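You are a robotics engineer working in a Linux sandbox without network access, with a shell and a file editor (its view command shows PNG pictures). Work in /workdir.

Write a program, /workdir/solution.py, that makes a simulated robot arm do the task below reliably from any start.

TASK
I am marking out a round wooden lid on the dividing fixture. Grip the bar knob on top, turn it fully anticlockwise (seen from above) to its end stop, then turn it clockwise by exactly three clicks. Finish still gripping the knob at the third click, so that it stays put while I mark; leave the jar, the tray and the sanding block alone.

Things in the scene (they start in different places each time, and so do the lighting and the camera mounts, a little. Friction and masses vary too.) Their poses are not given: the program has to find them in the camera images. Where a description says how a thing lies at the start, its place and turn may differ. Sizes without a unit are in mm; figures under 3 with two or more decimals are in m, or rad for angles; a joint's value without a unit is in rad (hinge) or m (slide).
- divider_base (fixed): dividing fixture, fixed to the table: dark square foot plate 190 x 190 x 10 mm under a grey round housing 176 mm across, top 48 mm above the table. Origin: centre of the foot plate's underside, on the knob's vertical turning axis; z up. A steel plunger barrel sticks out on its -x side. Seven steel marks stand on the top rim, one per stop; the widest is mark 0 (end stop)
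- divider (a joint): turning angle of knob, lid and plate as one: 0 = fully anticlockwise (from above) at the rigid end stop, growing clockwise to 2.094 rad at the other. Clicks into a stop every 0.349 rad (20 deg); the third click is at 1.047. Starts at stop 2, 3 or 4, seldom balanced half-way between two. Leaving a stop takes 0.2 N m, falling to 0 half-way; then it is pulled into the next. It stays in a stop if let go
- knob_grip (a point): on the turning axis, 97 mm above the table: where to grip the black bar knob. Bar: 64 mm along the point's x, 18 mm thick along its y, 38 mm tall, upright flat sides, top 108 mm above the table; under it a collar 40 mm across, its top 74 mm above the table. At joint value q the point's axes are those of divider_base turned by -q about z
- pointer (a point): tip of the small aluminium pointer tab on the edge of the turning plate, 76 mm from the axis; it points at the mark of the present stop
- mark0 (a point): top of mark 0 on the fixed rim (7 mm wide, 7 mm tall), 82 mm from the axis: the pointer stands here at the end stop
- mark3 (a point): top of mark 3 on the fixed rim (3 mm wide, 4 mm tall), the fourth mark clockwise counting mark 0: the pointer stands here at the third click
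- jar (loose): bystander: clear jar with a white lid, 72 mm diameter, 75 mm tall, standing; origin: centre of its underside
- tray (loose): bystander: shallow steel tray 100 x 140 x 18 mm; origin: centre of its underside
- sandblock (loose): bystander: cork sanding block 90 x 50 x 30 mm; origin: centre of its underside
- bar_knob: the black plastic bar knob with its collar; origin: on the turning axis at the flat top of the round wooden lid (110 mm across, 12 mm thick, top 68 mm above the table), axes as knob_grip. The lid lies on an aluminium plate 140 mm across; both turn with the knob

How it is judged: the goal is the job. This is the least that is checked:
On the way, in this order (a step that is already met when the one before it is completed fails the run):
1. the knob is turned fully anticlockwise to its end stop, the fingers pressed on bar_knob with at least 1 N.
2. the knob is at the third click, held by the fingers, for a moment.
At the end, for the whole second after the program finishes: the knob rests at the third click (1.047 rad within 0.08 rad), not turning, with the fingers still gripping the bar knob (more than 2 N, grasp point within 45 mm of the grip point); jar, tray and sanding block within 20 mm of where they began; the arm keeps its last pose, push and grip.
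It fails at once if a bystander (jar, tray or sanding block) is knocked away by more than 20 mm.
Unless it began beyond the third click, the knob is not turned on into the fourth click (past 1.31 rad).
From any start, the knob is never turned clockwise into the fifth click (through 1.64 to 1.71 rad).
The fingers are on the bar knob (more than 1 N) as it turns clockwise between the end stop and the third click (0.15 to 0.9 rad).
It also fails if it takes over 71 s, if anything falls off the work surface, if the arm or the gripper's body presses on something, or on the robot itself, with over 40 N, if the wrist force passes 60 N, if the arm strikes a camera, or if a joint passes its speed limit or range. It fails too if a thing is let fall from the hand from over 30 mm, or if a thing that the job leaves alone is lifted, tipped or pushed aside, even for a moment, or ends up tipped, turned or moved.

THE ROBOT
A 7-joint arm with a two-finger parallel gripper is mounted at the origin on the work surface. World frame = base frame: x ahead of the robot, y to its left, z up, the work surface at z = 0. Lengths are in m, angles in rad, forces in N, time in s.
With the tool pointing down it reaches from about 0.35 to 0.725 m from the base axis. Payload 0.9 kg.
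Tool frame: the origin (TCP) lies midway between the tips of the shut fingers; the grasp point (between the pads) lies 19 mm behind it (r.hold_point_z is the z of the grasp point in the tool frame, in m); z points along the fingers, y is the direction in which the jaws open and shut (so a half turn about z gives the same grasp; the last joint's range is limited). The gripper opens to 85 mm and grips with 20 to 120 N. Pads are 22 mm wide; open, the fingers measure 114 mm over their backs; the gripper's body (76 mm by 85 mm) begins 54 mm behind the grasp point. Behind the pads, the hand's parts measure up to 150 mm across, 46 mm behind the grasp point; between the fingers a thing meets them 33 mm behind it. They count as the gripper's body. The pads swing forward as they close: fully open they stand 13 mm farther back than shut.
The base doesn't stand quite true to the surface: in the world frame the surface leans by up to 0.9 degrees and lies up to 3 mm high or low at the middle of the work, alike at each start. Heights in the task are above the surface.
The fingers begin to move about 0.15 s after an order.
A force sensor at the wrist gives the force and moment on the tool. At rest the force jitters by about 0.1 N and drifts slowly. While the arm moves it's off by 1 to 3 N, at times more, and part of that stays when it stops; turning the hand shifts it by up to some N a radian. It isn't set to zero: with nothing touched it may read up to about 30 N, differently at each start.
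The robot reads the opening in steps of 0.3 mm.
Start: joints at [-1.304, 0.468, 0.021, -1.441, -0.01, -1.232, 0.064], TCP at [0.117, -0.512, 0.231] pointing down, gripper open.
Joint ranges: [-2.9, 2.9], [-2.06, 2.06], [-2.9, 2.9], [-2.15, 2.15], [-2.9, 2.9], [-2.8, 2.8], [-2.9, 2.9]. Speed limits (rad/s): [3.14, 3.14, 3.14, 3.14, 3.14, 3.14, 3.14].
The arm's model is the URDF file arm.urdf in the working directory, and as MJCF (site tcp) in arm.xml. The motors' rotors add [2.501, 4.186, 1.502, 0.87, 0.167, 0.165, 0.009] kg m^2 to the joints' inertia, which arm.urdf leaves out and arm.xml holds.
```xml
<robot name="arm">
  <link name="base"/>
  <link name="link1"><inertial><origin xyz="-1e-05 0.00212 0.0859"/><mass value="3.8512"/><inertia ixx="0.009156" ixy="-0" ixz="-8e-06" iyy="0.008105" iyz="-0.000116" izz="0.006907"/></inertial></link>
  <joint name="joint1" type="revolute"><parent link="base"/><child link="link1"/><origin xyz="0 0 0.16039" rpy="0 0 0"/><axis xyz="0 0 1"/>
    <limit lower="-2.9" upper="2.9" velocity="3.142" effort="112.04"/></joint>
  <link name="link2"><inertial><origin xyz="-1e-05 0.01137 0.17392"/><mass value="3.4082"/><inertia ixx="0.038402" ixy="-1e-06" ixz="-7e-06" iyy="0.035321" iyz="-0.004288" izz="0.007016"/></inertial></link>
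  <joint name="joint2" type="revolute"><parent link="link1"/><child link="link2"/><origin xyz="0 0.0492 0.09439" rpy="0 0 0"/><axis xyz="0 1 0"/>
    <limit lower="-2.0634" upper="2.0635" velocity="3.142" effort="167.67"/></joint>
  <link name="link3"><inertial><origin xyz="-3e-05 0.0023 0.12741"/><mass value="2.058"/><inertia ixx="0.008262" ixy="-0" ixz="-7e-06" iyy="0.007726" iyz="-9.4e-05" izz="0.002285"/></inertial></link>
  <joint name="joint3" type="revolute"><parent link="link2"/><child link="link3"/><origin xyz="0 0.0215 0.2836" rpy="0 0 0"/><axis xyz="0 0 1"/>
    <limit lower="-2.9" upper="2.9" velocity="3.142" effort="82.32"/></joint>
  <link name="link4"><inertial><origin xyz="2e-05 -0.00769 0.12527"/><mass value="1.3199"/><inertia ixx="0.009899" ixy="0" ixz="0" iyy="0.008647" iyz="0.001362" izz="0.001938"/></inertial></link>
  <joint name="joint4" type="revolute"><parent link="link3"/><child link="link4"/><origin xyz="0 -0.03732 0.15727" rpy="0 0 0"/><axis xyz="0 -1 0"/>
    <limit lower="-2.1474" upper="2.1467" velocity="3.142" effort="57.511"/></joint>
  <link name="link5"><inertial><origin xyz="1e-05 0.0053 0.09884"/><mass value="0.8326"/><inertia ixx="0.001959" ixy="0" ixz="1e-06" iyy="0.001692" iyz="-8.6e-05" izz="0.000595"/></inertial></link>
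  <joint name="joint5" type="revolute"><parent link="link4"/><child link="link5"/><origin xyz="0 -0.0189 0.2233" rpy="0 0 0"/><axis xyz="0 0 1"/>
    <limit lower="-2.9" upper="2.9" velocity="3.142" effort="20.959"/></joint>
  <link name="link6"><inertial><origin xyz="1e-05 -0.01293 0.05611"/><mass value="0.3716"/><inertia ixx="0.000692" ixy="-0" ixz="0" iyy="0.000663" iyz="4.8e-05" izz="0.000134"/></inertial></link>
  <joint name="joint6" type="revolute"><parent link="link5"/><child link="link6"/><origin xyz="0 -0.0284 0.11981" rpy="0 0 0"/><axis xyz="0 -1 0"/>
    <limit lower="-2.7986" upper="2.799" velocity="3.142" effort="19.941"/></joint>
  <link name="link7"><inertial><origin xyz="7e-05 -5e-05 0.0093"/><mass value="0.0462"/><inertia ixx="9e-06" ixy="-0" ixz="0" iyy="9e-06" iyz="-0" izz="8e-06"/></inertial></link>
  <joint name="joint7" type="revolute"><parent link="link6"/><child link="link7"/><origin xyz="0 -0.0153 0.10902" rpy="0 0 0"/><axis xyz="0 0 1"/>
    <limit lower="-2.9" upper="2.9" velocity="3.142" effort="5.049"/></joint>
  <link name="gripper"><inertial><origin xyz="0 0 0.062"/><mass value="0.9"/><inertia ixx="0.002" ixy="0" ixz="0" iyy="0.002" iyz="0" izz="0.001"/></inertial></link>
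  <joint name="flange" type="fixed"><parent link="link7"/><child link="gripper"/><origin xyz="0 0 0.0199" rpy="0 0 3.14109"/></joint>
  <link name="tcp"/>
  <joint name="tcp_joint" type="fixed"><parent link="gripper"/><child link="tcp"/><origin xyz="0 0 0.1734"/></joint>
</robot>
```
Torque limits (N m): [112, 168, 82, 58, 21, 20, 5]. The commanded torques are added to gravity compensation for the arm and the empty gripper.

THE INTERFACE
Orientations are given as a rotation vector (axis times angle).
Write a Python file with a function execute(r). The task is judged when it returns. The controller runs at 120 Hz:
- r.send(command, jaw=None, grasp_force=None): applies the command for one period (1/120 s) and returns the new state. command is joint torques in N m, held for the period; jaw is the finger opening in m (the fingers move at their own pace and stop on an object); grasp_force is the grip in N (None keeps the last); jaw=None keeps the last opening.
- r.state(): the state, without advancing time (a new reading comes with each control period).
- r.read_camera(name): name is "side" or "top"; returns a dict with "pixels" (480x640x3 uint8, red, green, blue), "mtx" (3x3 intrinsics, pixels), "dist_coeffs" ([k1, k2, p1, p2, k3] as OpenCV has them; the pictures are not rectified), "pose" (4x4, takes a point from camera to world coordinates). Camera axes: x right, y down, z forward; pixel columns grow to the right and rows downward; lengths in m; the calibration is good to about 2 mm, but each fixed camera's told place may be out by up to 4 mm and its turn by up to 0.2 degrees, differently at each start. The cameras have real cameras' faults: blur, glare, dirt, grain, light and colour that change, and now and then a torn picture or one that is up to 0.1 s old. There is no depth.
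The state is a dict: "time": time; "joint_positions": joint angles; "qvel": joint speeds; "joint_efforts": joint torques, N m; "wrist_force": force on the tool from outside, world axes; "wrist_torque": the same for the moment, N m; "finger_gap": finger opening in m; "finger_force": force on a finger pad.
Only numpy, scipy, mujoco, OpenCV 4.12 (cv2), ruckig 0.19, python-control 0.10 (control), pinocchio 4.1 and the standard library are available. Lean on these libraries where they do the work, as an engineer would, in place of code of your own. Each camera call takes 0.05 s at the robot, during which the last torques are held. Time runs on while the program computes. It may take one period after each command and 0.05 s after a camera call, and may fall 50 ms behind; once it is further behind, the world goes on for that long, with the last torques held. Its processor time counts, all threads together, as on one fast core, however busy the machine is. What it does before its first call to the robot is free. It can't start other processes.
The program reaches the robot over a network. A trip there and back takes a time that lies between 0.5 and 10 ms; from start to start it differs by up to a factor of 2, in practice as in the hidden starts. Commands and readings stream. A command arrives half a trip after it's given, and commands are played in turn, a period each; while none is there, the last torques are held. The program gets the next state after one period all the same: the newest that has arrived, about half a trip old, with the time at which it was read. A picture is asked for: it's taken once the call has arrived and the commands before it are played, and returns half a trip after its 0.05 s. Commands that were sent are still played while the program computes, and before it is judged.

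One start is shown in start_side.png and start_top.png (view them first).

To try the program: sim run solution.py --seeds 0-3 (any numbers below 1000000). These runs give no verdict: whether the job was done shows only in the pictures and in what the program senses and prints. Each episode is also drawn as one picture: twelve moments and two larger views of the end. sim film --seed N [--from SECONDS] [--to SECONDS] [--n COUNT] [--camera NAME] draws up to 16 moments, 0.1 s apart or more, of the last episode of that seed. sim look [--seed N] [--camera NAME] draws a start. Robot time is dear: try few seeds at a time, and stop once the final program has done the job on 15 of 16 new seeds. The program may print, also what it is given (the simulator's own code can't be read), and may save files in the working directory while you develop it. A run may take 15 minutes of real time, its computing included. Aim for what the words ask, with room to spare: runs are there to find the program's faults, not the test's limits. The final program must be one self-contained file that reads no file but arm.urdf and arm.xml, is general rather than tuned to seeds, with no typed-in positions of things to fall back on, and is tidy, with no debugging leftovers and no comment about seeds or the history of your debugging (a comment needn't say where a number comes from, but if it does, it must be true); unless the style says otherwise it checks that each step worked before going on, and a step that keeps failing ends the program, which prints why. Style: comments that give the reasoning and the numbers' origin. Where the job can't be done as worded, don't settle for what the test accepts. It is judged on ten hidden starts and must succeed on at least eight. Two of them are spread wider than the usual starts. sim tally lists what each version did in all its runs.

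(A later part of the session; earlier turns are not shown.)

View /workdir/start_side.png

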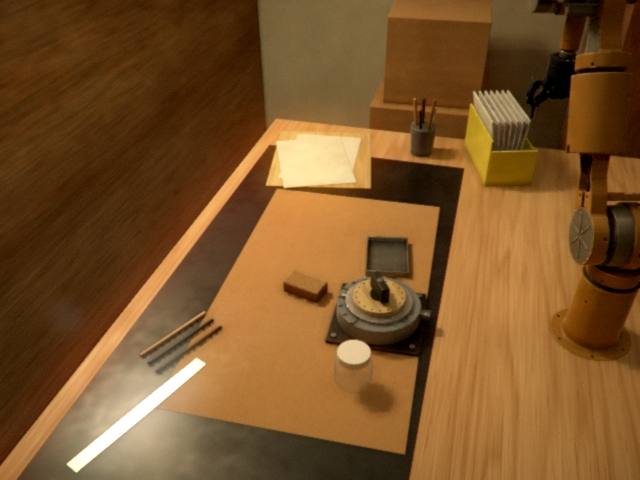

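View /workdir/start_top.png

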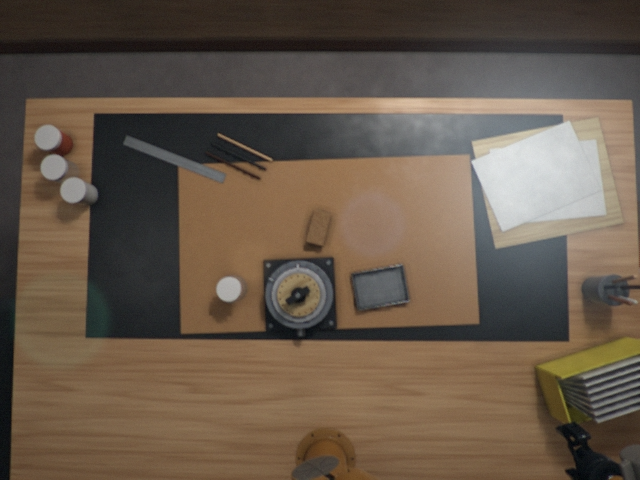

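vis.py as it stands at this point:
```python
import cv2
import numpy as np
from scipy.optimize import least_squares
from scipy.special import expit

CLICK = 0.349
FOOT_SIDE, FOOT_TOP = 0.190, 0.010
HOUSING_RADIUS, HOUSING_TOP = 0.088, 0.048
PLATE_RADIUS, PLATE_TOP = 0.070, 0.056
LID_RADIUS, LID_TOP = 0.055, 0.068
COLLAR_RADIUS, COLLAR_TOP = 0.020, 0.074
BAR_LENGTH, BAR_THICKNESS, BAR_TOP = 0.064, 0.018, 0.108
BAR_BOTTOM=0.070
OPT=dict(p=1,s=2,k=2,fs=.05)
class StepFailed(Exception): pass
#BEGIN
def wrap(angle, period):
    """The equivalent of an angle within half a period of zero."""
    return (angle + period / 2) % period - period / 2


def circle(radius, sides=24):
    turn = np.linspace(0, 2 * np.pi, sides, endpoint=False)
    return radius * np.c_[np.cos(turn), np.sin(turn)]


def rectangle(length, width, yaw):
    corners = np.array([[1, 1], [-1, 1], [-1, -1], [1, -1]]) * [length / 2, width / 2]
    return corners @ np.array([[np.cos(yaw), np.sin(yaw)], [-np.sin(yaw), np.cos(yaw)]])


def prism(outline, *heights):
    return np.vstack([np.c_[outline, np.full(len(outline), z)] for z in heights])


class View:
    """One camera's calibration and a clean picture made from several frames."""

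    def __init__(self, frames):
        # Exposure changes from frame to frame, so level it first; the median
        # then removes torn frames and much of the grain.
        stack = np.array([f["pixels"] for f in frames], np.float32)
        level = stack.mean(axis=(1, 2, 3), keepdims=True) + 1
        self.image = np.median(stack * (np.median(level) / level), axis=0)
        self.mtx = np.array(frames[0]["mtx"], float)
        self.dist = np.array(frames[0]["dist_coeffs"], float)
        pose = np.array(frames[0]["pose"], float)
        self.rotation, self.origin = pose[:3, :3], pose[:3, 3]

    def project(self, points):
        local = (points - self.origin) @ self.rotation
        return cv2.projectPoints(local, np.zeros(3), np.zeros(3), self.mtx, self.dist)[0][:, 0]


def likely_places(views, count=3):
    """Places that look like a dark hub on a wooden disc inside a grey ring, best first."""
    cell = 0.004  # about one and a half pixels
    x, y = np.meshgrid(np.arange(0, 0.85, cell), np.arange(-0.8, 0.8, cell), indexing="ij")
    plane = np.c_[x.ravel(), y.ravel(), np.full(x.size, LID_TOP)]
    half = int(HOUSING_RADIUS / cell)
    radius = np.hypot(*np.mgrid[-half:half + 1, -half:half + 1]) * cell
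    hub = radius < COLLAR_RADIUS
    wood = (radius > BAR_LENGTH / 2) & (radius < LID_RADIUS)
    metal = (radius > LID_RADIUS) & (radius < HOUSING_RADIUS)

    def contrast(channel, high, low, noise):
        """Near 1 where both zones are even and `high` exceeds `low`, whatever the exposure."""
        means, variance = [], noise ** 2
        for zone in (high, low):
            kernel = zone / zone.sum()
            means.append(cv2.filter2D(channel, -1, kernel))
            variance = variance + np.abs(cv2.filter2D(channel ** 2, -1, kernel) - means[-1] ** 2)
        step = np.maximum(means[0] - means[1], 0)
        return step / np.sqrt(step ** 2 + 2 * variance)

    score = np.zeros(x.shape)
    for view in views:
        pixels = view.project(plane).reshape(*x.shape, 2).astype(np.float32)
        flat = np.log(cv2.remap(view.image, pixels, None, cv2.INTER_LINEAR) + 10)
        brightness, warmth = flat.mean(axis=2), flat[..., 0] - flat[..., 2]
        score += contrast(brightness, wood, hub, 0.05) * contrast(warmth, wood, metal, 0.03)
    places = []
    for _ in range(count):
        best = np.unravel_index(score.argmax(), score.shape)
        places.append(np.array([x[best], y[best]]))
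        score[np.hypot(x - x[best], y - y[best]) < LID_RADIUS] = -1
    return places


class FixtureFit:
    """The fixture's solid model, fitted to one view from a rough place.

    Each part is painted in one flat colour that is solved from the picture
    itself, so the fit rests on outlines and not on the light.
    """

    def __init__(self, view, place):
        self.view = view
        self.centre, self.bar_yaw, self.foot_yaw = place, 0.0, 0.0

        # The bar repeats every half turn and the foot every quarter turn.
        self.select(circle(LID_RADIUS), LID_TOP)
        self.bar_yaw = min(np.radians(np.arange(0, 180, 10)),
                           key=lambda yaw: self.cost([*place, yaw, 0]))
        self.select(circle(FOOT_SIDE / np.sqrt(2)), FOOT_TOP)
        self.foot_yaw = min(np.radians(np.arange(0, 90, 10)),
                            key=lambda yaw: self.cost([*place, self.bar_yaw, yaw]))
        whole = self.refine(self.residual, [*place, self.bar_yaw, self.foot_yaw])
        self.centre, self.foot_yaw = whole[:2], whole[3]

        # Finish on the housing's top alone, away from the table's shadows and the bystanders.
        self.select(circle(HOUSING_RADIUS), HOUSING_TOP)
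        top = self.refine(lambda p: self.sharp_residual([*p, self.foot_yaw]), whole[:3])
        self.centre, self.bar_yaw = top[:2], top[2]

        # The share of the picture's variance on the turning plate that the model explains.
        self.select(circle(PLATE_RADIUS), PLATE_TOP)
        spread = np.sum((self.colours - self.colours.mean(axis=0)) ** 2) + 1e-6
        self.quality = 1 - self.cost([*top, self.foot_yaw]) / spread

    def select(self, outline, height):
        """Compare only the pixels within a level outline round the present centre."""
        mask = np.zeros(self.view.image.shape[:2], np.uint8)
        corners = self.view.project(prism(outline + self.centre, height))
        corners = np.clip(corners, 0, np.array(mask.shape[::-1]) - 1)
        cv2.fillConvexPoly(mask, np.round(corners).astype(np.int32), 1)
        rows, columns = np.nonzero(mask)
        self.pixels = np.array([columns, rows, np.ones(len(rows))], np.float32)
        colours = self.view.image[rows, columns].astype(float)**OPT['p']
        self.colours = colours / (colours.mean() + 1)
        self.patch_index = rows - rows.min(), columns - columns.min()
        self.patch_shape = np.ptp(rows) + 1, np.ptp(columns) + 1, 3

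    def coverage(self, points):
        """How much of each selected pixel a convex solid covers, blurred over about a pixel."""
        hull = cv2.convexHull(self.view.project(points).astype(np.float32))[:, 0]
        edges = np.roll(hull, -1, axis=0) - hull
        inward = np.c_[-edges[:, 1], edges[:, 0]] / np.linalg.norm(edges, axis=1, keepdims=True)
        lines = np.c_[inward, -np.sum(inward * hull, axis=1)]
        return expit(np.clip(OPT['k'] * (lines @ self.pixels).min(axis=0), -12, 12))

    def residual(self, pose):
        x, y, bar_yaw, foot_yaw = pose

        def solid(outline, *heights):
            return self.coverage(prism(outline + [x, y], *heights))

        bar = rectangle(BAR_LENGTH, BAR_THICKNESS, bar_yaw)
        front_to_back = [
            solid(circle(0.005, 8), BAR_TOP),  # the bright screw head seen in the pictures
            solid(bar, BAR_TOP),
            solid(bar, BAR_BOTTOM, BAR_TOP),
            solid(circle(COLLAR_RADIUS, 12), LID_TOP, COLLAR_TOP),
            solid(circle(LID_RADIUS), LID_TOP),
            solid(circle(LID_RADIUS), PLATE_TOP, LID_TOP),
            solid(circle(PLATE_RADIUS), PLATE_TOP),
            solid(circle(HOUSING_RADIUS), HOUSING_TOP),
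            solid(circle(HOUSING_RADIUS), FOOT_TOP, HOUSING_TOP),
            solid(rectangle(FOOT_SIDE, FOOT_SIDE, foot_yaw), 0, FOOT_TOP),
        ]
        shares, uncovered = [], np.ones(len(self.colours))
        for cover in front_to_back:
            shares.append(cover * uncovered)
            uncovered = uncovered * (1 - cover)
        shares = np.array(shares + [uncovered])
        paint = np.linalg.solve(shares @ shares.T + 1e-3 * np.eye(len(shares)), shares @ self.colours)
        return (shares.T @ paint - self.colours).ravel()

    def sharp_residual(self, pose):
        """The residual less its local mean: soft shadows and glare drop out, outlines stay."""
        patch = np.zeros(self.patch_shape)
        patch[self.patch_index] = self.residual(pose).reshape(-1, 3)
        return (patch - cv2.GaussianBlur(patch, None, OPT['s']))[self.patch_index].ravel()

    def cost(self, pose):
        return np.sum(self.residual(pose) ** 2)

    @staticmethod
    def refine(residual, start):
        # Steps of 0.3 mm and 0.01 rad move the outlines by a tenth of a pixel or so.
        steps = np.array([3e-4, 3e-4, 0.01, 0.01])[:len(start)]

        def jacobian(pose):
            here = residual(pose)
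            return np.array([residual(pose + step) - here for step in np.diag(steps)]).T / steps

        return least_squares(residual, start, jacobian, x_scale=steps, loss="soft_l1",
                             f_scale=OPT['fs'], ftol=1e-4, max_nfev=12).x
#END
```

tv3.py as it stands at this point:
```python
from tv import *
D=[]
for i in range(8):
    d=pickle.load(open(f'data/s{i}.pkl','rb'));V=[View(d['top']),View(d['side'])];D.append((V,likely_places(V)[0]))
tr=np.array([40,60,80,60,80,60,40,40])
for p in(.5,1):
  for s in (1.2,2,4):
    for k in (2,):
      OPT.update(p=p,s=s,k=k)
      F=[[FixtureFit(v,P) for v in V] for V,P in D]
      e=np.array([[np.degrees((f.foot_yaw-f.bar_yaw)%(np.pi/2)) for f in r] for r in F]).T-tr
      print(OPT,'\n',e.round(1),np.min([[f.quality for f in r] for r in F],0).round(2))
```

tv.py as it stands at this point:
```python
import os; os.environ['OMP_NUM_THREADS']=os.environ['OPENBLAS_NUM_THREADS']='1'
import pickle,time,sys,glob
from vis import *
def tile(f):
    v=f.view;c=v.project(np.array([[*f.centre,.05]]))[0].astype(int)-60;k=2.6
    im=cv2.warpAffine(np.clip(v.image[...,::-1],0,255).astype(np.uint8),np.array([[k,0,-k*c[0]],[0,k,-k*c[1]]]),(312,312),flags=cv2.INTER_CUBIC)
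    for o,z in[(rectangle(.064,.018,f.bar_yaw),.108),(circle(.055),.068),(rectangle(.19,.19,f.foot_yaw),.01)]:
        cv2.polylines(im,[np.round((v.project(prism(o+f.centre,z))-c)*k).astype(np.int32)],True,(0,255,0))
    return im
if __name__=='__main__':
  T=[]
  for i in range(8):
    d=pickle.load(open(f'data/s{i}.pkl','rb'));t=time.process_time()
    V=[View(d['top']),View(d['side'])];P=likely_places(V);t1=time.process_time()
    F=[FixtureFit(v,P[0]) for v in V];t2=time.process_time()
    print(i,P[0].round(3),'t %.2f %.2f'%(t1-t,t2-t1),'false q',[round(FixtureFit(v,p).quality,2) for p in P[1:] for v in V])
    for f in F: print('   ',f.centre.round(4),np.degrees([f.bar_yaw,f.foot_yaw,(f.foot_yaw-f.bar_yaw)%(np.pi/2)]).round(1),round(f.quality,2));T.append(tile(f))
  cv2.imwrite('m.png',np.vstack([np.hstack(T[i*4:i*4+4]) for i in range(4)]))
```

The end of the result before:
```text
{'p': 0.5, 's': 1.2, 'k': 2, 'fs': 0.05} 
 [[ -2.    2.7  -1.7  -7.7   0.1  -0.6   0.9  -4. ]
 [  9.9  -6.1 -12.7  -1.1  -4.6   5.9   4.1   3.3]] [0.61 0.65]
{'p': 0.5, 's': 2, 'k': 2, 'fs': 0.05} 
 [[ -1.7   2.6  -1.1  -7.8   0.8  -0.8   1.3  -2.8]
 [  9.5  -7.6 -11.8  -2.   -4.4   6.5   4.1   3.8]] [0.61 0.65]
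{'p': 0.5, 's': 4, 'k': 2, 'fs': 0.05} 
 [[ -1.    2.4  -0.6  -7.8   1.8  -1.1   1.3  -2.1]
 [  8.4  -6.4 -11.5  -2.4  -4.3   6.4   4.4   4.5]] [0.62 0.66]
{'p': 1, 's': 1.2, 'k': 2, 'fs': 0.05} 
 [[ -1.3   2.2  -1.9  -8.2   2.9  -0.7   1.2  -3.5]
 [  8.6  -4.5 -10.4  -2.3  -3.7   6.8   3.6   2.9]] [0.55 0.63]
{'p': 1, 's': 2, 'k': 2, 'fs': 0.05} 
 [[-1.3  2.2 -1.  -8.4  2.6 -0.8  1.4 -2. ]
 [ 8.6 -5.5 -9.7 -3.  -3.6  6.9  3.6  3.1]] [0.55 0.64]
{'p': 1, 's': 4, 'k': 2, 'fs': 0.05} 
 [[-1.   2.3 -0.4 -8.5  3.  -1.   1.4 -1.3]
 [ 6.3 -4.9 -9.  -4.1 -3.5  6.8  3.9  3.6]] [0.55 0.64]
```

```bash
cd /workdir; sed -i "s/bar = rectangle(BAR_LENGTH, BAR_THICKNESS, bar_yaw)/bar = rectangle(BAR_LENGTH - OPT['a'], BAR_THICKNESS - OPT['a'], bar_yaw)/; s/solid(bar, BAR_BOTTOM, BAR_TOP)/solid(bar, OPT['b'], BAR_TOP)/; s/OPT=dict(/OPT=dict(a=.003,b=.074,/" vis.py
sed -i 's/for p in(.5,1)/for a in(.002,.003,.004,.005)/; s/for s in (1.2,2,4)/for b in (.07,.074)/; s/p=p,s=s,k=k/a=a,b=b,s=3/' tv3.py; python tv3.py
```

```text
{'a': 0.002, 'b': 0.07, 'p': 1, 's': 3, 'k': 2, 'fs': 0.05} 
 [[-0.7  1.9 -0.5 -9.3  1.6 -1.5  0.5 -0.5]
 [ 2.  -2.9 -2.4 -7.7 -0.9  4.5  1.6  1. ]] [0.55 0.64]
{'a': 0.002, 'b': 0.074, 'p': 1, 's': 3, 'k': 2, 'fs': 0.05} 
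 [[-0.6  1.9 -0.9 -9.5  1.4 -1.5  0.4 -0.3]
 [ 0.2 -3.1 -1.8 -9.  -0.1  4.4  1.5  1.1]] [0.55 0.63]
{'a': 0.003, 'b': 0.07, 'p': 1, 's': 3, 'k': 2, 'fs': 0.05} 
 [[ -0.9   1.2  -0.5  -9.8   0.3  -1.7   0.4  -0.2]
 [ -1.7  -2.2  -0.3 -10.1   0.6   3.4   0.5   0.2]] [0.55 0.64]
{'a': 0.003, 'b': 0.074, 'p': 1, 's': 3, 'k': 2, 'fs': 0.05} 
 [[ -0.8   1.4  -1.   -9.9   0.6  -1.7   0.4  -0.2]
 [ -1.6  -2.1   0.1 -10.6   1.1   2.5   0.8   0.1]] [0.55 0.63]
{'a': 0.004, 'b': 0.07, 'p': 1, 's': 3, 'k': 2, 'fs': 0.05} 
 [[ -0.9   1.2  -1.2 -10.    0.5  -1.7   0.4  -0.2]
 [ -4.8  -0.8   2.  -11.7   2.1  11.1  -0.1  -0.7]] [0.55 0.64]
{'a': 0.004, 'b': 0.074, 'p': 1, 's': 3, 'k': 2, 'fs': 0.05} 
 [[ -1.3   1.1  -1.  -10.1   0.6  -1.7   0.4  -0.3]
 [ -3.6  -0.9   3.2 -11.6   2.4   1.6   0.1  -0.8]] [0.55 0.62]
{'a': 0.005, 'b': 0.07, 'p': 1, 's': 3, 'k': 2, 'fs': 0.05} 
 [[ -0.1   0.7  -0.7 -10.5   0.4  -1.3   0.3  -0. ]
 [ -7.5   0.5   5.2 -13.1   3.5  12.   -1.   -1.8]] [0.54 0.64]
{'a': 0.005, 'b': 0.074, 'p': 1, 's': 3, 'k': 2, 'fs': 0.05} 
 [[  0.5   0.8  -1.  -10.9   0.4  -1.3   0.2  -0.3]
 [ -5.7   0.3   7.1 -13.2   3.9   0.4  -1.   -2.1]] [0.54 0.62]
```

```bash
cd /workdir; cat > ident.py <<'E'
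import numpy as np, mujoco, pickle
def execute(r):
    m=mujoco.MjModel.from_xml_path('arm.xml');m.opt.gravity[:]=0;d=mujoco.MjData(m)
    s=r.state();L=[];q=s['joint_positions'].copy()
    def go(q1,T,jaw=None):
        nonlocal s,q
        n=int(T*120);D=np.array(q1)-q
        for i in range(n+30):
            u=min(1,i/n);qd=q+D*(10*u**3-15*u**4+6*u**5);v=D*30*u*u*(1-u)**2/T;a=D*60*u*(1-u)*(1-2*u)/T/T
            d.qpos[:]=s['joint_positions'];d.qvel[:]=v;d.qacc[:]=a+np.array([250]*6+[400])*(qd-d.qpos)+26*(v-s['qvel']);mujoco.mj_inverse(m,d)
            tau=d.qfrc_inverse.copy();s=r.send(tau,jaw);L.append(dict(s,tau=tau,qd=qd,vd=v))
        q=np.array(q1)
    go([-1.3,.35,.02,-1.3,0,-1.49,.06],1.2)
    go([0,.45,.2,-1.45,.3,-1.23,.5],2.2,.04)
    go([0,.46,0,-1.45,0,-1.23,0],1,0)
    go([0,.46,0,-1.45,0,-1.23,-1.2],3)
    go([0,.46,0,-1.45,0,-1.23,0],2)
    pickle.dump(L,open('data/ident.pkl','wb'))
E
sim run ident.py --seeds 0
cat > pi.py <<'E'
import pickle,numpy as np,mujoco,matplotlib.pyplot as P
L=pickle.load(open('data/ident.pkl','rb'));A={k:np.array([l[k] for l in L]) for k in L[0]};t=A['time']
m=mujoco.MjModel.from_xml_path('arm.xml');m.opt.gravity[:]=0;d=mujoco.MjData(m)
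from scipy.signal import savgol_filter as sg
acc=sg(A['qvel'],9,2,deriv=1,delta=1/120,axis=0);F=[]
for i in range(len(t)):
    d.qpos[:]=A['joint_positions'][i];d.qvel[:]=A['qvel'][i];d.qacc[:]=acc[i];mujoco.mj_inverse(m,d);F.append(A['tau'][max(i-1,0)]-d.qfrc_inverse)
F=np.array(F);f,a=P.subplots(4,4,figsize=(20,14));a=a.ravel()
for j in range(7):a[j].plot(A['qvel'][:,j],F[:,j],'.',ms=3);a[j].grid()
a[7].plot(t,A['qd']-A['joint_positions']);a[8].plot(t,A['wrist_force']-A['wrist_force'][0]);a[9].plot(t,A['wrist_torque']-A['wrist_torque'][0]);a[10].plot(t,A['finger_gap']);a[11].plot(t,A['qvel']);a[12].plot(t,A['finger_force']);a[13].plot(t,A['tau'][:,6],t,A['joint_efforts'][:,6]);a[14].plot(t-np.arange(1,len(t)+1)/120)
P.tight_layout();P.savefig('m.png',dpi=90)
E
python pi.py
```

View /workdir/m.png

```text
seed 0: ran (11.95 s)
  peaks (forces smoothed over 0.04 s; joint_speed as a share of its limit): {'wrist_N': 1.02, 'joint_speed': 0.35}
seed 0 drawn, picture: /workdir/pics/film_9_0.png
1 run
```

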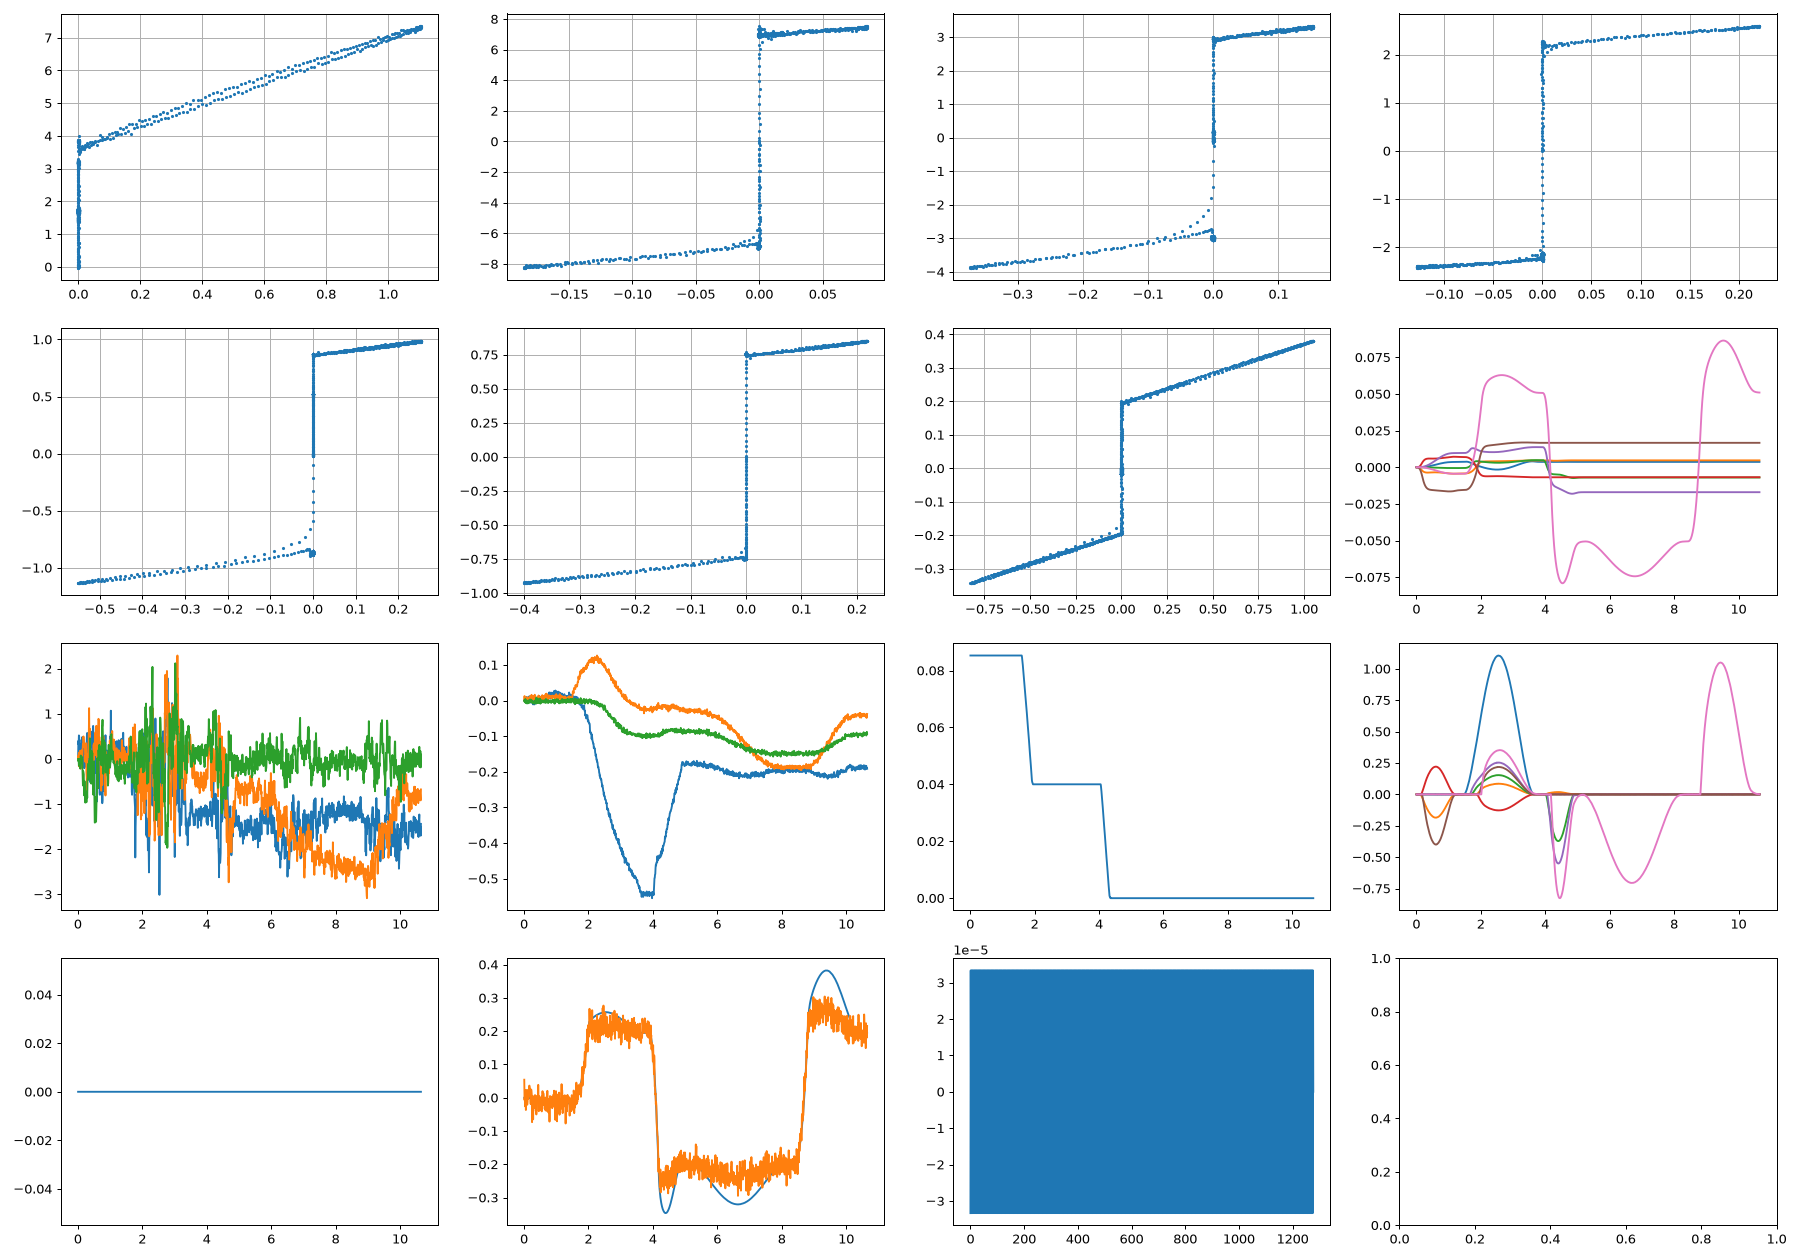

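```bash
cd /workdir; cat > head.txt <<'E'
"""Turn the dividing fixture's knob to its end stop, then back three clicks, and hold it.

The cameras give the knob's axis and the bar's direction. The rest goes by feel:
the hand yields to the wrist force so that it centres itself on the axis, finds
the end stop by the wrist moment, and measures the three clicks from there with
the joint encoders.

Units are m, rad, N and s. Yaw is about world z, so anticlockwise is positive.
"""
import cv2
import mujoco
import numpy as np
from ruckig import InputParameter, Ruckig, Trajectory
from scipy.optimize import least_squares
from scipy.signal import find_peaks
from scipy.spatial.transform import Rotation
from scipy.special import expit

DT = 1 / 120

# The fixture, from the task's description. Heights are above the table.
CLICK = 0.349
CLICKS_WANTED = 3
CLICK_MOMENT = 0.2
FOOT_SIDE, FOOT_TOP = 0.190, 0.010
HOUSING_RADIUS, HOUSING_TOP = 0.088, 0.048
PLATE_RADIUS, PLATE_TOP = 0.070, 0.056
LID_RADIUS, LID_TOP = 0.055, 0.068
COLLAR_RADIUS, COLLAR_TOP = 0.020, 0.074
BAR_LENGTH, BAR_THICKNESS, BAR_TOP = 0.064, 0.018, 0.108

# Heights of the fingertips (TCP). The table may lie 7 mm off (3 mm, plus 0.9 deg
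# over 0.25 m), so the tips stay 10 mm over the collar, with 24 mm of pad on the bar.
GRIP_HEIGHT = COLLAR_TOP + 0.010
HOVER_HEIGHT = BAR_TOP + 0.040
TRAVEL_HEIGHT = 0.30  # lifts the hand over the file box that stands by the arm's start

OPEN_GAP = 0.065  # 23 mm free on each side of the bar; a camera is out by 10 mm at worst
LIGHT_GRIP = 20.0  # the gripper's least, used while the hand is still off centre
FIRM_GRIP = 80.0  # on 22 mm pads this holds about 1.7 N m, three times STOP_MOMENT
STOP_MOMENT = 0.55  # well over a click's 0.2 N m plus the sensor's drift on the way
FORCE_LIMIT = 30.0  # give up well short of the task's limits of 40 and 60 N

# Joint friction, measured in moves through free air (N m, and N m s/rad).
DRY_FRICTION = np.array([3.6, 6.8, 2.85, 2.2, 0.85, 0.74, 0.195])
VISCOUS_FRICTION = np.array([3.3, 7.5, 2.7, 1.8, 0.5, 0.48, 0.18])

# Servo gains per unit inertia: 16 to 20 rad/s, slow enough for some 20 ms of delay.
# The last joint gets about 4 N m/rad, so a click's pull (0.2 N m over half a click,
# 1.15 N m/rad) cannot run away with it.
KP = np.array([250.0] * 6 + [400.0])
KD = 26.0
KI = 3 * KP


class StepFailed(Exception):
    """A step did not work; the message says why."""


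# ---------------------------------------------------------------- seeing

E
cat > tail.txt <<'E'


def find_knob(arm):
    """The axis (x, y), the bar's yaw, and how far the knob seems to be from its end stop."""
    for _ in range(3):
        views = [arm.look("top"), arm.look("side")]
        for place in likely_places(views):
            fits = [FixtureFit(view, place) for view in views]
            best = max(fits, key=lambda fit: fit.quality)
            if all(best.agrees_with(fit) for fit in fits) and best.quality > FAIR_FIT:
                return merge(fits)
            if best.quality > GOOD_FIT:  # glare or dirt may have spoilt the other view
                return merge([best])
    raise StepFailed("the fixture was not found in the pictures")


def merge(fits):
    """Combine the views' fits, trusting each only across its line of sight."""
    weights = []
    for fit in fits:
        sight = np.r_[fit.centre, LID_TOP] - fit.view.origin
        weights.append(np.eye(2) - np.outer(sight[:2], sight[:2]) / (sight @ sight))
    centre = np.linalg.solve(sum(weights), sum(w @ fit.centre for w, fit in zip(weights, fits)))
    # Angles are read best by the camera that looks down most steeply.
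    steepest = fits[int(np.argmax(np.linalg.det(weights)))]
    # At the end stop the bar lies along a side of the foot. The knob starts within
    # a click of stop 3, which settles the square's quarter-turn ambiguity.
    start = 3 * CLICK + wrap(steepest.foot_yaw - steepest.bar_yaw - 3 * CLICK, np.pi / 2)
    return centre, steepest.bar_yaw, start


# ---------------------------------------------------------------- moving

def pointing_down(yaw):
    """The tool's orientation with the fingers down and its x (along the pads) at this yaw."""
    c, s = np.cos(yaw), np.sin(yaw)
    return np.array([[c, s, 0], [s, -c, 0], [0, 0, -1]])


class Arm:
    """Torque servo for a downward-pointing hand, with a zeroed and smoothed wrist sensor."""

    def __init__(self, robot):
        self.robot = robot
        self.model = mujoco.MjModel.from_xml_path("arm.xml")
        self.model.opt.gravity[:] = 0  # the robot compensates gravity itself
        self.data = mujoco.MjData(self.model)
        self.state = robot.state()
        self.q_goal = np.array(self.state["joint_positions"])
        self.position_goal, self.yaw_goal = self.pose()
        self.jaw, self.grip = OPEN_GAP, LIGHT_GRIP
        self.integral = np.zeros(7)
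        self.wrench = np.r_[self.state["wrist_force"], self.state["wrist_torque"]]
        self.wrench_zero = self.wrench.copy()

    @property
    def force(self):
        return (self.wrench - self.wrench_zero)[:3]

    @property
    def moment(self):
        """The anticlockwise moment that the hand puts on the knob."""
        return self.wrench_zero[5] - self.wrench[5]

    def forward(self, q):
        self.data.qpos[:] = q
        mujoco.mj_kinematics(self.model, self.data)
        site = self.data.site("tcp")
        return site.xpos.copy(), site.xmat.reshape(3, 3).copy()

    def pose(self):
        """The measured position of the TCP and yaw of the hand."""
        position, rotation = self.forward(self.state["joint_positions"])
        return position, np.arctan2(rotation[1, 0], rotation[0, 0])

    def yaw(self):
        """The measured yaw, continuous with the goal through +-pi."""
        return self.yaw_goal + wrap(self.pose()[1] - self.yaw_goal, 2 * np.pi)

    def inverse(self, position, yaw, seed):
        """Joint angles near `seed`. Joint 3, the spare freedom, is left be: the elbow stays up."""
        q, free, jacobian = seed.copy(), [0, 1, 3, 4, 5, 6], np.zeros((6, 7))
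        for _ in range(60):
            here, rotation = self.forward(q)
            turn = Rotation.from_matrix(pointing_down(yaw) @ rotation.T).as_rotvec()
            error = np.r_[position - here, turn]
            if np.abs(error).max() < 1e-6:
                if np.all(np.abs(q) < self.model.jnt_range[:, 1] - 0.02):
                    return q
                break
            mujoco.mj_comPos(self.model, self.data)
            mujoco.mj_jacSite(self.model, self.data, jacobian[:3], jacobian[3:], self.data.site("tcp").id)
            step = np.linalg.lstsq(jacobian[:, free], error, rcond=1e-4)[0]
            q[free] += step / max(1, np.abs(step).max() / 0.3)
        raise StepFailed(f"the arm cannot reach {np.round(position, 3)}")

    def servo(self, q, speed, acceleration=0.0):
        """One period of computed-torque control."""
        self.q_goal = q
        error = q - self.state["joint_positions"]
        self.data.qpos[:] = self.state["joint_positions"]
        self.data.qvel[:] = speed
        self.data.qacc[:] = acceleration + KP * error + KD * (speed - self.state["qvel"])
        mujoco.mj_inverse(self.model, self.data)
        # Cancel only 60 % of the dry friction, so that a freer joint still comes to rest.
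        # The integral takes the remainder and a click's moment, and can push no harder.
        friction = 0.6 * DRY_FRICTION * np.tanh((speed + 10 * error) / 0.02) + VISCOUS_FRICTION * speed
        growth = np.zeros(7)
        mujoco.mj_mulM(self.model, self.data, growth, KI * error * DT)
        bound = 0.8 * DRY_FRICTION + np.r_[np.zeros(6), CLICK_MOMENT]
        self.integral = np.clip(self.integral + growth, -bound, bound)
        self.send(self.data.qfrc_inverse + friction + self.integral)
        if np.linalg.norm(self.force) > FORCE_LIMIT:
            raise StepFailed(f"the wrist force rose to {np.linalg.norm(self.force):.0f} N")

    def send(self, torque):
        self.state = self.robot.send(torque, jaw=self.jaw, grasp_force=self.grip)
        reading = np.r_[self.state["wrist_force"], self.state["wrist_torque"]]
        self.wrench += 0.25 * (reading - self.wrench)  # smooths over about 30 ms

    def rest(self):
        """Leave the arm to gravity compensation and joint friction, which keep it still."""
        self.integral[:] = 0
        self.send(np.zeros(7))

    def look(self, camera):
        self.rest()  # the last torques are held all through taking and reading the pictures
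        return View([self.robot.read_camera(camera) for _ in range(5)])

    def hold(self, seconds):
        for _ in range(round(seconds / DT)):
            self.servo(self.q_goal, np.zeros(7))

    def zero_sensor(self):
        self.hold(0.5)
        self.wrench_zero = self.wrench.copy()

    @staticmethod
    def profile(start, end, speed, acceleration):
        """(position, speed, acceleration) at each period of a smooth rest-to-rest move."""
        count = len(start)
        request, path = InputParameter(count), Trajectory(count)
        request.current_position, request.target_position = list(start), list(end)
        request.max_velocity = [speed] * count
        request.max_acceleration = [acceleration] * count
        request.max_jerk = [5 * acceleration] * count
        Ruckig(count).calculate(request, path)
        for time in np.arange(DT, path.duration + DT, DT):
            yield [np.array(part) for part in path.at_time(min(time, path.duration))]

    def swing_over(self, position, yaw):
        """Move in joint space to this pose or its half-turn twin, whichever suits the last joint."""
        seed = self.q_goal.copy()
        seed[0], seed[6] = np.arctan2(position[1], position[0]), 0
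        rotation = self.forward(seed)[1]
        # The turning lies anticlockwise of the grip, so centre it in the last joint's range.
        preferred = np.arctan2(rotation[1, 0], rotation[0, 0]) - 2 * CLICK
        yaw = preferred + wrap(yaw - preferred, np.pi)
        # 1 rad/s is a third of the joints' speed limit.
        for sample in self.profile(self.q_goal, self.inverse(position, yaw, seed), 1.0, 1.5):
            self.servo(*sample)
        self.position_goal, self.yaw_goal = position, yaw

    def step_to(self, position, yaw):
        q = self.inverse(position, yaw, self.q_goal)
        self.position_goal, self.yaw_goal = position, yaw
        self.servo(q, (q - self.q_goal) / DT)

    def move_vertically(self, height, speed, touch=np.inf):
        """Go straight up or down; stop and return False at an upward push over `touch`."""
        for z, _, _ in self.profile(self.position_goal[2:], [height], speed, 0.4):
            self.step_to(np.r_[self.position_goal[:2], z], self.yaw_goal)
            if self.force[2] > touch:
                return False
        return True

    def comply(self, yaw_rate=0.0):
        """One period of turning the hand while it gives way to the force on it.

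        The cameras leave the hand some mm off the knob's axis; giving way takes that
        out. The first 2 N are ignored, as the sensor is out by that much in motion.
        """
        size = max(np.linalg.norm(self.force), 1e-9)
        speed = np.clip(0.002 * (size - 2.0), 0, 0.02)
        self.step_to(self.position_goal + speed * DT * self.force / size, self.yaw_goal + yaw_rate * DT)


# ---------------------------------------------------------------- the job

def holds_bar(arm):
    """Whether the fingers press on the bar's flats: not on air, nor on the 40 mm collar."""
    return abs(arm.state["finger_gap"] - BAR_THICKNESS) < 0.004 and arm.state["finger_force"] > 5


def close_on_bar(arm):
    """Shut slowly, so that the hand can shift when one finger lands first; then grip firmly."""
    while arm.jaw > BAR_THICKNESS / 2:
        # A finger may land once the gap leaves under 10 mm, the cameras' worst, on each side.
        arm.jaw -= DT * (0.08 if arm.jaw > BAR_THICKNESS + 0.020 else 0.015)
        arm.comply()
    arm.jaw = 0.0
    for grip in np.r_[np.linspace(LIGHT_GRIP, FIRM_GRIP, 60), np.full(60, FIRM_GRIP)]:
        arm.grip = grip
        arm.comply()
    return holds_bar(arm)


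def grip_knob(arm):
    """Find and grip the bar. Returns how far from its end stop the cameras saw it."""
    lookout, lookout_yaw = np.r_[arm.position_goal[:2], TRAVEL_HEIGHT], arm.yaw_goal
    for attempt in range(3):
        if attempt:
            arm.swing_over(lookout, lookout_yaw)  # out of the cameras' way
        centre, bar_yaw, start = find_knob(arm)
        print(f"Knob seen at {np.round(centre, 3)}, {start / CLICK:.1f} clicks from its end stop.")
        arm.move_vertically(TRAVEL_HEIGHT, 0.15)
        arm.swing_over(np.r_[centre, HOVER_HEIGHT], bar_yaw)
        arm.zero_sensor()
        # 8 N is clear of the 1 to 3 N that the sensor is off by in motion.
        if not arm.move_vertically(GRIP_HEIGHT, 0.04, touch=8.0):
            print("The fingers met something on the way down.")
        else:
            arm.zero_sensor()
            if close_on_bar(arm):
                return start
            print(f"The fingers stopped at {1000 * arm.state['finger_gap']:.0f} mm, not on the bar.")
        arm.jaw, arm.grip = OPEN_GAP, LIGHT_GRIP
        arm.hold(0.7)
        arm.move_vertically(HOVER_HEIGHT, 0.1)
    raise StepFailed("the bar could not be gripped in three tries")


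def turn(arm, yaw_rate):
    """One period of turning the gripped knob."""
    arm.comply(yaw_rate)
    if not holds_bar(arm):
        raise StepFailed("the grip on the bar was lost")


def ease_to(arm, moment, seconds):
    """Turn the hand a little, under half a click, until it bears on the knob with this moment."""
    origin = arm.yaw()
    for _ in range(round(seconds / DT)):
        turn(arm, np.clip(0.8 * (moment - arm.moment), -0.2, 0.2))
        if abs(arm.yaw() - origin) > 0.4 * CLICK:
            return False
    return True


def turn_to_end_stop(arm, expected):
    """Turn anticlockwise until the knob is rigid. Returns the hand's yaw at the end stop."""
    origin, rate = arm.yaw(), 0.0
    # The whole travel is six clicks; a seventh covers the servo's wind-up.
    while arm.yaw_goal - origin < 7 * CLICK:
        # Creep from half a click before the place where the cameras put the stop.
        near = arm.yaw() - origin > expected - CLICK / 2
        rate += np.clip((0.12 if near else 0.3) - rate, -DT, DT)
        turn(arm, rate)
        # A stop earlier than the cameras say has to prove itself against a harder push.
        needed = STOP_MOMENT if near else 1.5 * STOP_MOMENT
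        # Lean on the stop, then ease off so that the pads' give does not count as turning.
        if arm.moment > needed and ease_to(arm, needed, 0.4) and ease_to(arm, CLICK_MOMENT / 2, 1.5):
            travel = arm.yaw() - origin
            if travel < CLICK:  # it starts at least two clicks away
                raise StepFailed(f"the knob jammed after {travel / CLICK:.1f} clicks")
            print(f"End stop felt after {travel / CLICK:.2f} clicks.")
            return arm.yaw()
    raise StepFailed("no end stop was felt")


def turn_to_click(arm, stop_yaw):
    """Turn clockwise from the end stop, and let the knob seat itself in the wanted click."""
    target, moments = stop_yaw - CLICKS_WANTED * CLICK, []
    for yaw, _, _ in arm.profile([arm.yaw_goal], [target], 0.25, 0.3):
        turn(arm, (yaw[0] - arm.yaw_goal) / DT)
        moments.append(-arm.moment)
    for _ in range(60):
        turn(arm, 0.0)
    seated = ease_to(arm, 0.0, 1.5)
    # The clockwise moment peaks once on leaving each stop.
    clicks = len(find_peaks(moments, prominence=CLICK_MOMENT)[0])
    angle = stop_yaw - arm.yaw()
    outcome = f"{clicks} clicks felt, knob held {angle:.3f} rad from the end stop"
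    # 0.05 rad leaves room within the task's 0.08.
    if not seated or clicks != CLICKS_WANTED or abs(angle - CLICKS_WANTED * CLICK) > 0.05:
        raise StepFailed(f"the third click could not be confirmed: {outcome}")
    print(f"Done: {outcome}.")


def execute(r):
    arm = Arm(r)
    try:
        start = grip_knob(arm)
        stop_yaw = turn_to_end_stop(arm, start)
        turn_to_click(arm, stop_yaw)
    except StepFailed as reason:
        print(f"Stopped: {reason}.")
    arm.rest()
E
python - <<'E'
v=open('vis.py').read().split('#BEGIN\n')[1].split('#END')[0]
v=v.replace("**OPT['p']","").replace("OPT['s']","3").replace("OPT['fs']","0.05").replace("OPT['k']","2").replace("OPT['b']","COLLAR_TOP").replace("OPT['a']","0.003")
v=v.replace("        bar = rect","        # The bar looks 3 mm smaller than it is: with that, the two cameras' angles agree best.\n        bar = rect")
v=v.replace("""        # The share of the picture's variance on the turning plate that the model explains.
        self.select(circle(PLATE_RADIUS), PLATE_TOP)
        spread = np.sum((self.colours - self.colours.mean(axis=0)) ** 2) + 1e-6
        self.quality = 1 - self.cost([*top, self.foot_yaw]) / spread
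""","""        # Quality: the share of the sharp detail on the turning plate that the model explains.
        self.select(circle(PLATE_RADIUS), PLATE_TOP)
        unexplained = self.sharpen(self.residual([*top, self.foot_yaw]))
        detail = self.sharpen(self.colours - self.colours.mean(axis=0))
        self.quality = 1 - (unexplained @ unexplained + 1e-3) / (detail @ detail + 1e-3)

    def agrees_with(self, other):
        \"\"\"Within what two cameras' calibration errors and the bar's few pixels allow.\"\"\"
        return (np.linalg.norm(self.centre - other.centre) < 0.025
                and abs(wrap(self.bar_yaw - other.bar_yaw, np.pi)) < 0.25)
""").replace("self.sharp_residual([*p, self.foot_yaw])","self.sharpen(self.residual([*p, self.foot_yaw]))")
v=v.replace("def sharp_residual(self, pose)","def sharpen(self, values)").replace("The residual less its local mean","Pixel values less their local mean").replace("self.residual(pose).reshape(-1, 3)","values.reshape(-1, 3)")
h=open('head.txt').read().replace("# Heights of the fingertips","FAIR_FIT, GOOD_FIT = 0.5, 0.65\n\n# Heights of the fingertips")
open('solution.py','w').write(h+v+open('tail.txt').read())
E
sed -i 's/from vis import/from solution import/; s/round(FixtureFit(v,p).quality,2)/float(round(FixtureFit(v,p).quality,2))/' tv.py; python tv.py
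cat > logwrap.txt <<'E'

_execute=execute
def execute(r):
    import pickle
    L=[];C={'top':[],'side':[]}
    class P:
        def state(s): return r.state()
        def send(s,t,jaw=None,grasp_force=None):
            x=r.send(t,jaw=jaw,grasp_force=grasp_force);L.append(dict(x,tau=t));return x
        def read_camera(s,n):
            x=r.read_camera(n);C[n].append(x);return x
    try: _execute(P())
    finally:
        n='data/r_%d.pkl'%int(C['top'][0]['pose'][0,3]*1e6);print(n);pickle.dump(dict(C,L=L),open(n,'wb'))
E
cat > pl.py <<'E'
import pickle,numpy as np,mujoco,sys,matplotlib.pyplot as P
m=mujoco.MjModel.from_xml_path('arm.xml');d=mujoco.MjData(m);N=len(sys.argv)-1
f,ax=P.subplots(N,6,figsize=(24,4*N),squeeze=False)
for a,n in zip(ax,sys.argv[1:]):
    L=pickle.load(open(n,'rb'))['L'];A={k:np.array([l[k] for l in L]) for k in L[0]};p=[];R=[]
    for q in A['joint_positions']:
        d.qpos[:]=q;mujoco.mj_kinematics(m,d);p.append(d.site_xpos[0].copy());R.append(d.site_xmat[0].reshape(3,3).copy())
    p=np.array(p);R=np.array(R);y=np.unwrap(np.arctan2(R[:,1,0],R[:,0,0]));i=np.argmax(A['finger_gap']<.06);s=slice(i-300,None);t=A['time'][s]
    print(n,p[i].round(4),p[-1].round(4))
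    mz=A['wrist_torque'][i,2]-A['wrist_torque'][:,2]
    a[0].plot(y[i:].max()-y[i:],mz[i:]);a[1].plot(t,y[i:].max()-y[s],t,mz[s]);a[2].plot(t,(A['wrist_force']-A['wrist_force'][i])[s]);a[3].plot(t,1e3*(p-p[i])[s]);a[3].set_ylim(-12,12)
    a[4].plot(t,A['finger_gap'][s]*1e3,t,A['finger_force'][s]);a[5].plot(t,np.degrees(R[s,:2,2]),t,(A['wrist_torque']-A['wrist_torque'][i])[s,:2])
    for x,k in zip(a,['Mz v angle','angle,Mz','F','pos mm','gap,grip','tilt,Mxy']):x.grid();x.set_title(k)
P.tight_layout();P.savefig('m.png',dpi=82)
E
```

```text
0 [ 0.436 -0.216] t 0.24 0.34 false q [0.18, -0.27, -0.01, -0.09]
    [ 0.4383 -0.2156] [155.1  14.3  39.2] 0.59
    [ 0.4377 -0.2167] [156.6  15.   38.4] 0.65
1 [ 0.452 -0.096] t 0.21 0.35 false q [-0.07, -0.42, 0.13, -0.14]
    [ 0.4502 -0.0983] [86.  57.4 61.4] 0.59
    [ 0.4532 -0.096 ] [89.  56.9 57.9] 0.54
2 [ 0.576 -0.176] t 0.18 0.30 false q [0.18, -0.12, -0.08, 0.02]
    [ 0.5765 -0.1774] [39.8 28.8 79. ] 0.65
    [ 0.5694 -0.1675] [219.1  29.2  80.1] 0.64
3 [0.544 0.152] t 0.19 0.34 false q [0.1, -0.15, -0.04, 0.15]
    [0.5438 0.1509] [160.9  31.   50.1] 0.64
    [0.5453 0.1483] [162.3  31.7  49.4] 0.54
4 [ 0.548 -0.004] t 0.18 0.27 false q [0.06, -0.38, 0.15, -0.23]
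    [ 0.5439 -0.0078] [76.5 67.2 80.6] 0.59
    [ 0.5454 -0.0042] [75.8 66.9 81.1] 0.58
5 [0.616 0.036] t 0.18 0.28 false q [0.08, -0.08, 0.03, -0.12]
    [0.6171 0.0336] [116.8  -4.9  58.3] 0.6
    [0.6187 0.0433] [112.6  85.1  62.5] 0.52
6 [0.488 0.124] t 0.19 0.31 false q [0.04, -0.16, 0.1, 0.13]
    [0.4862 0.1225] [116.6  67.   40.4] 0.55
    [0.4876 0.1236] [116.7  67.5  40.8] 0.61
7 [0.588 0.132] t 0.18 0.30 false q [-0.05, 0.06, 0.18, -0.23]
    [0.5915 0.1287] [121.2  71.   39.8] 0.51
    [0.5954 0.1339] [121.2  71.3  40.1] 0.48
```

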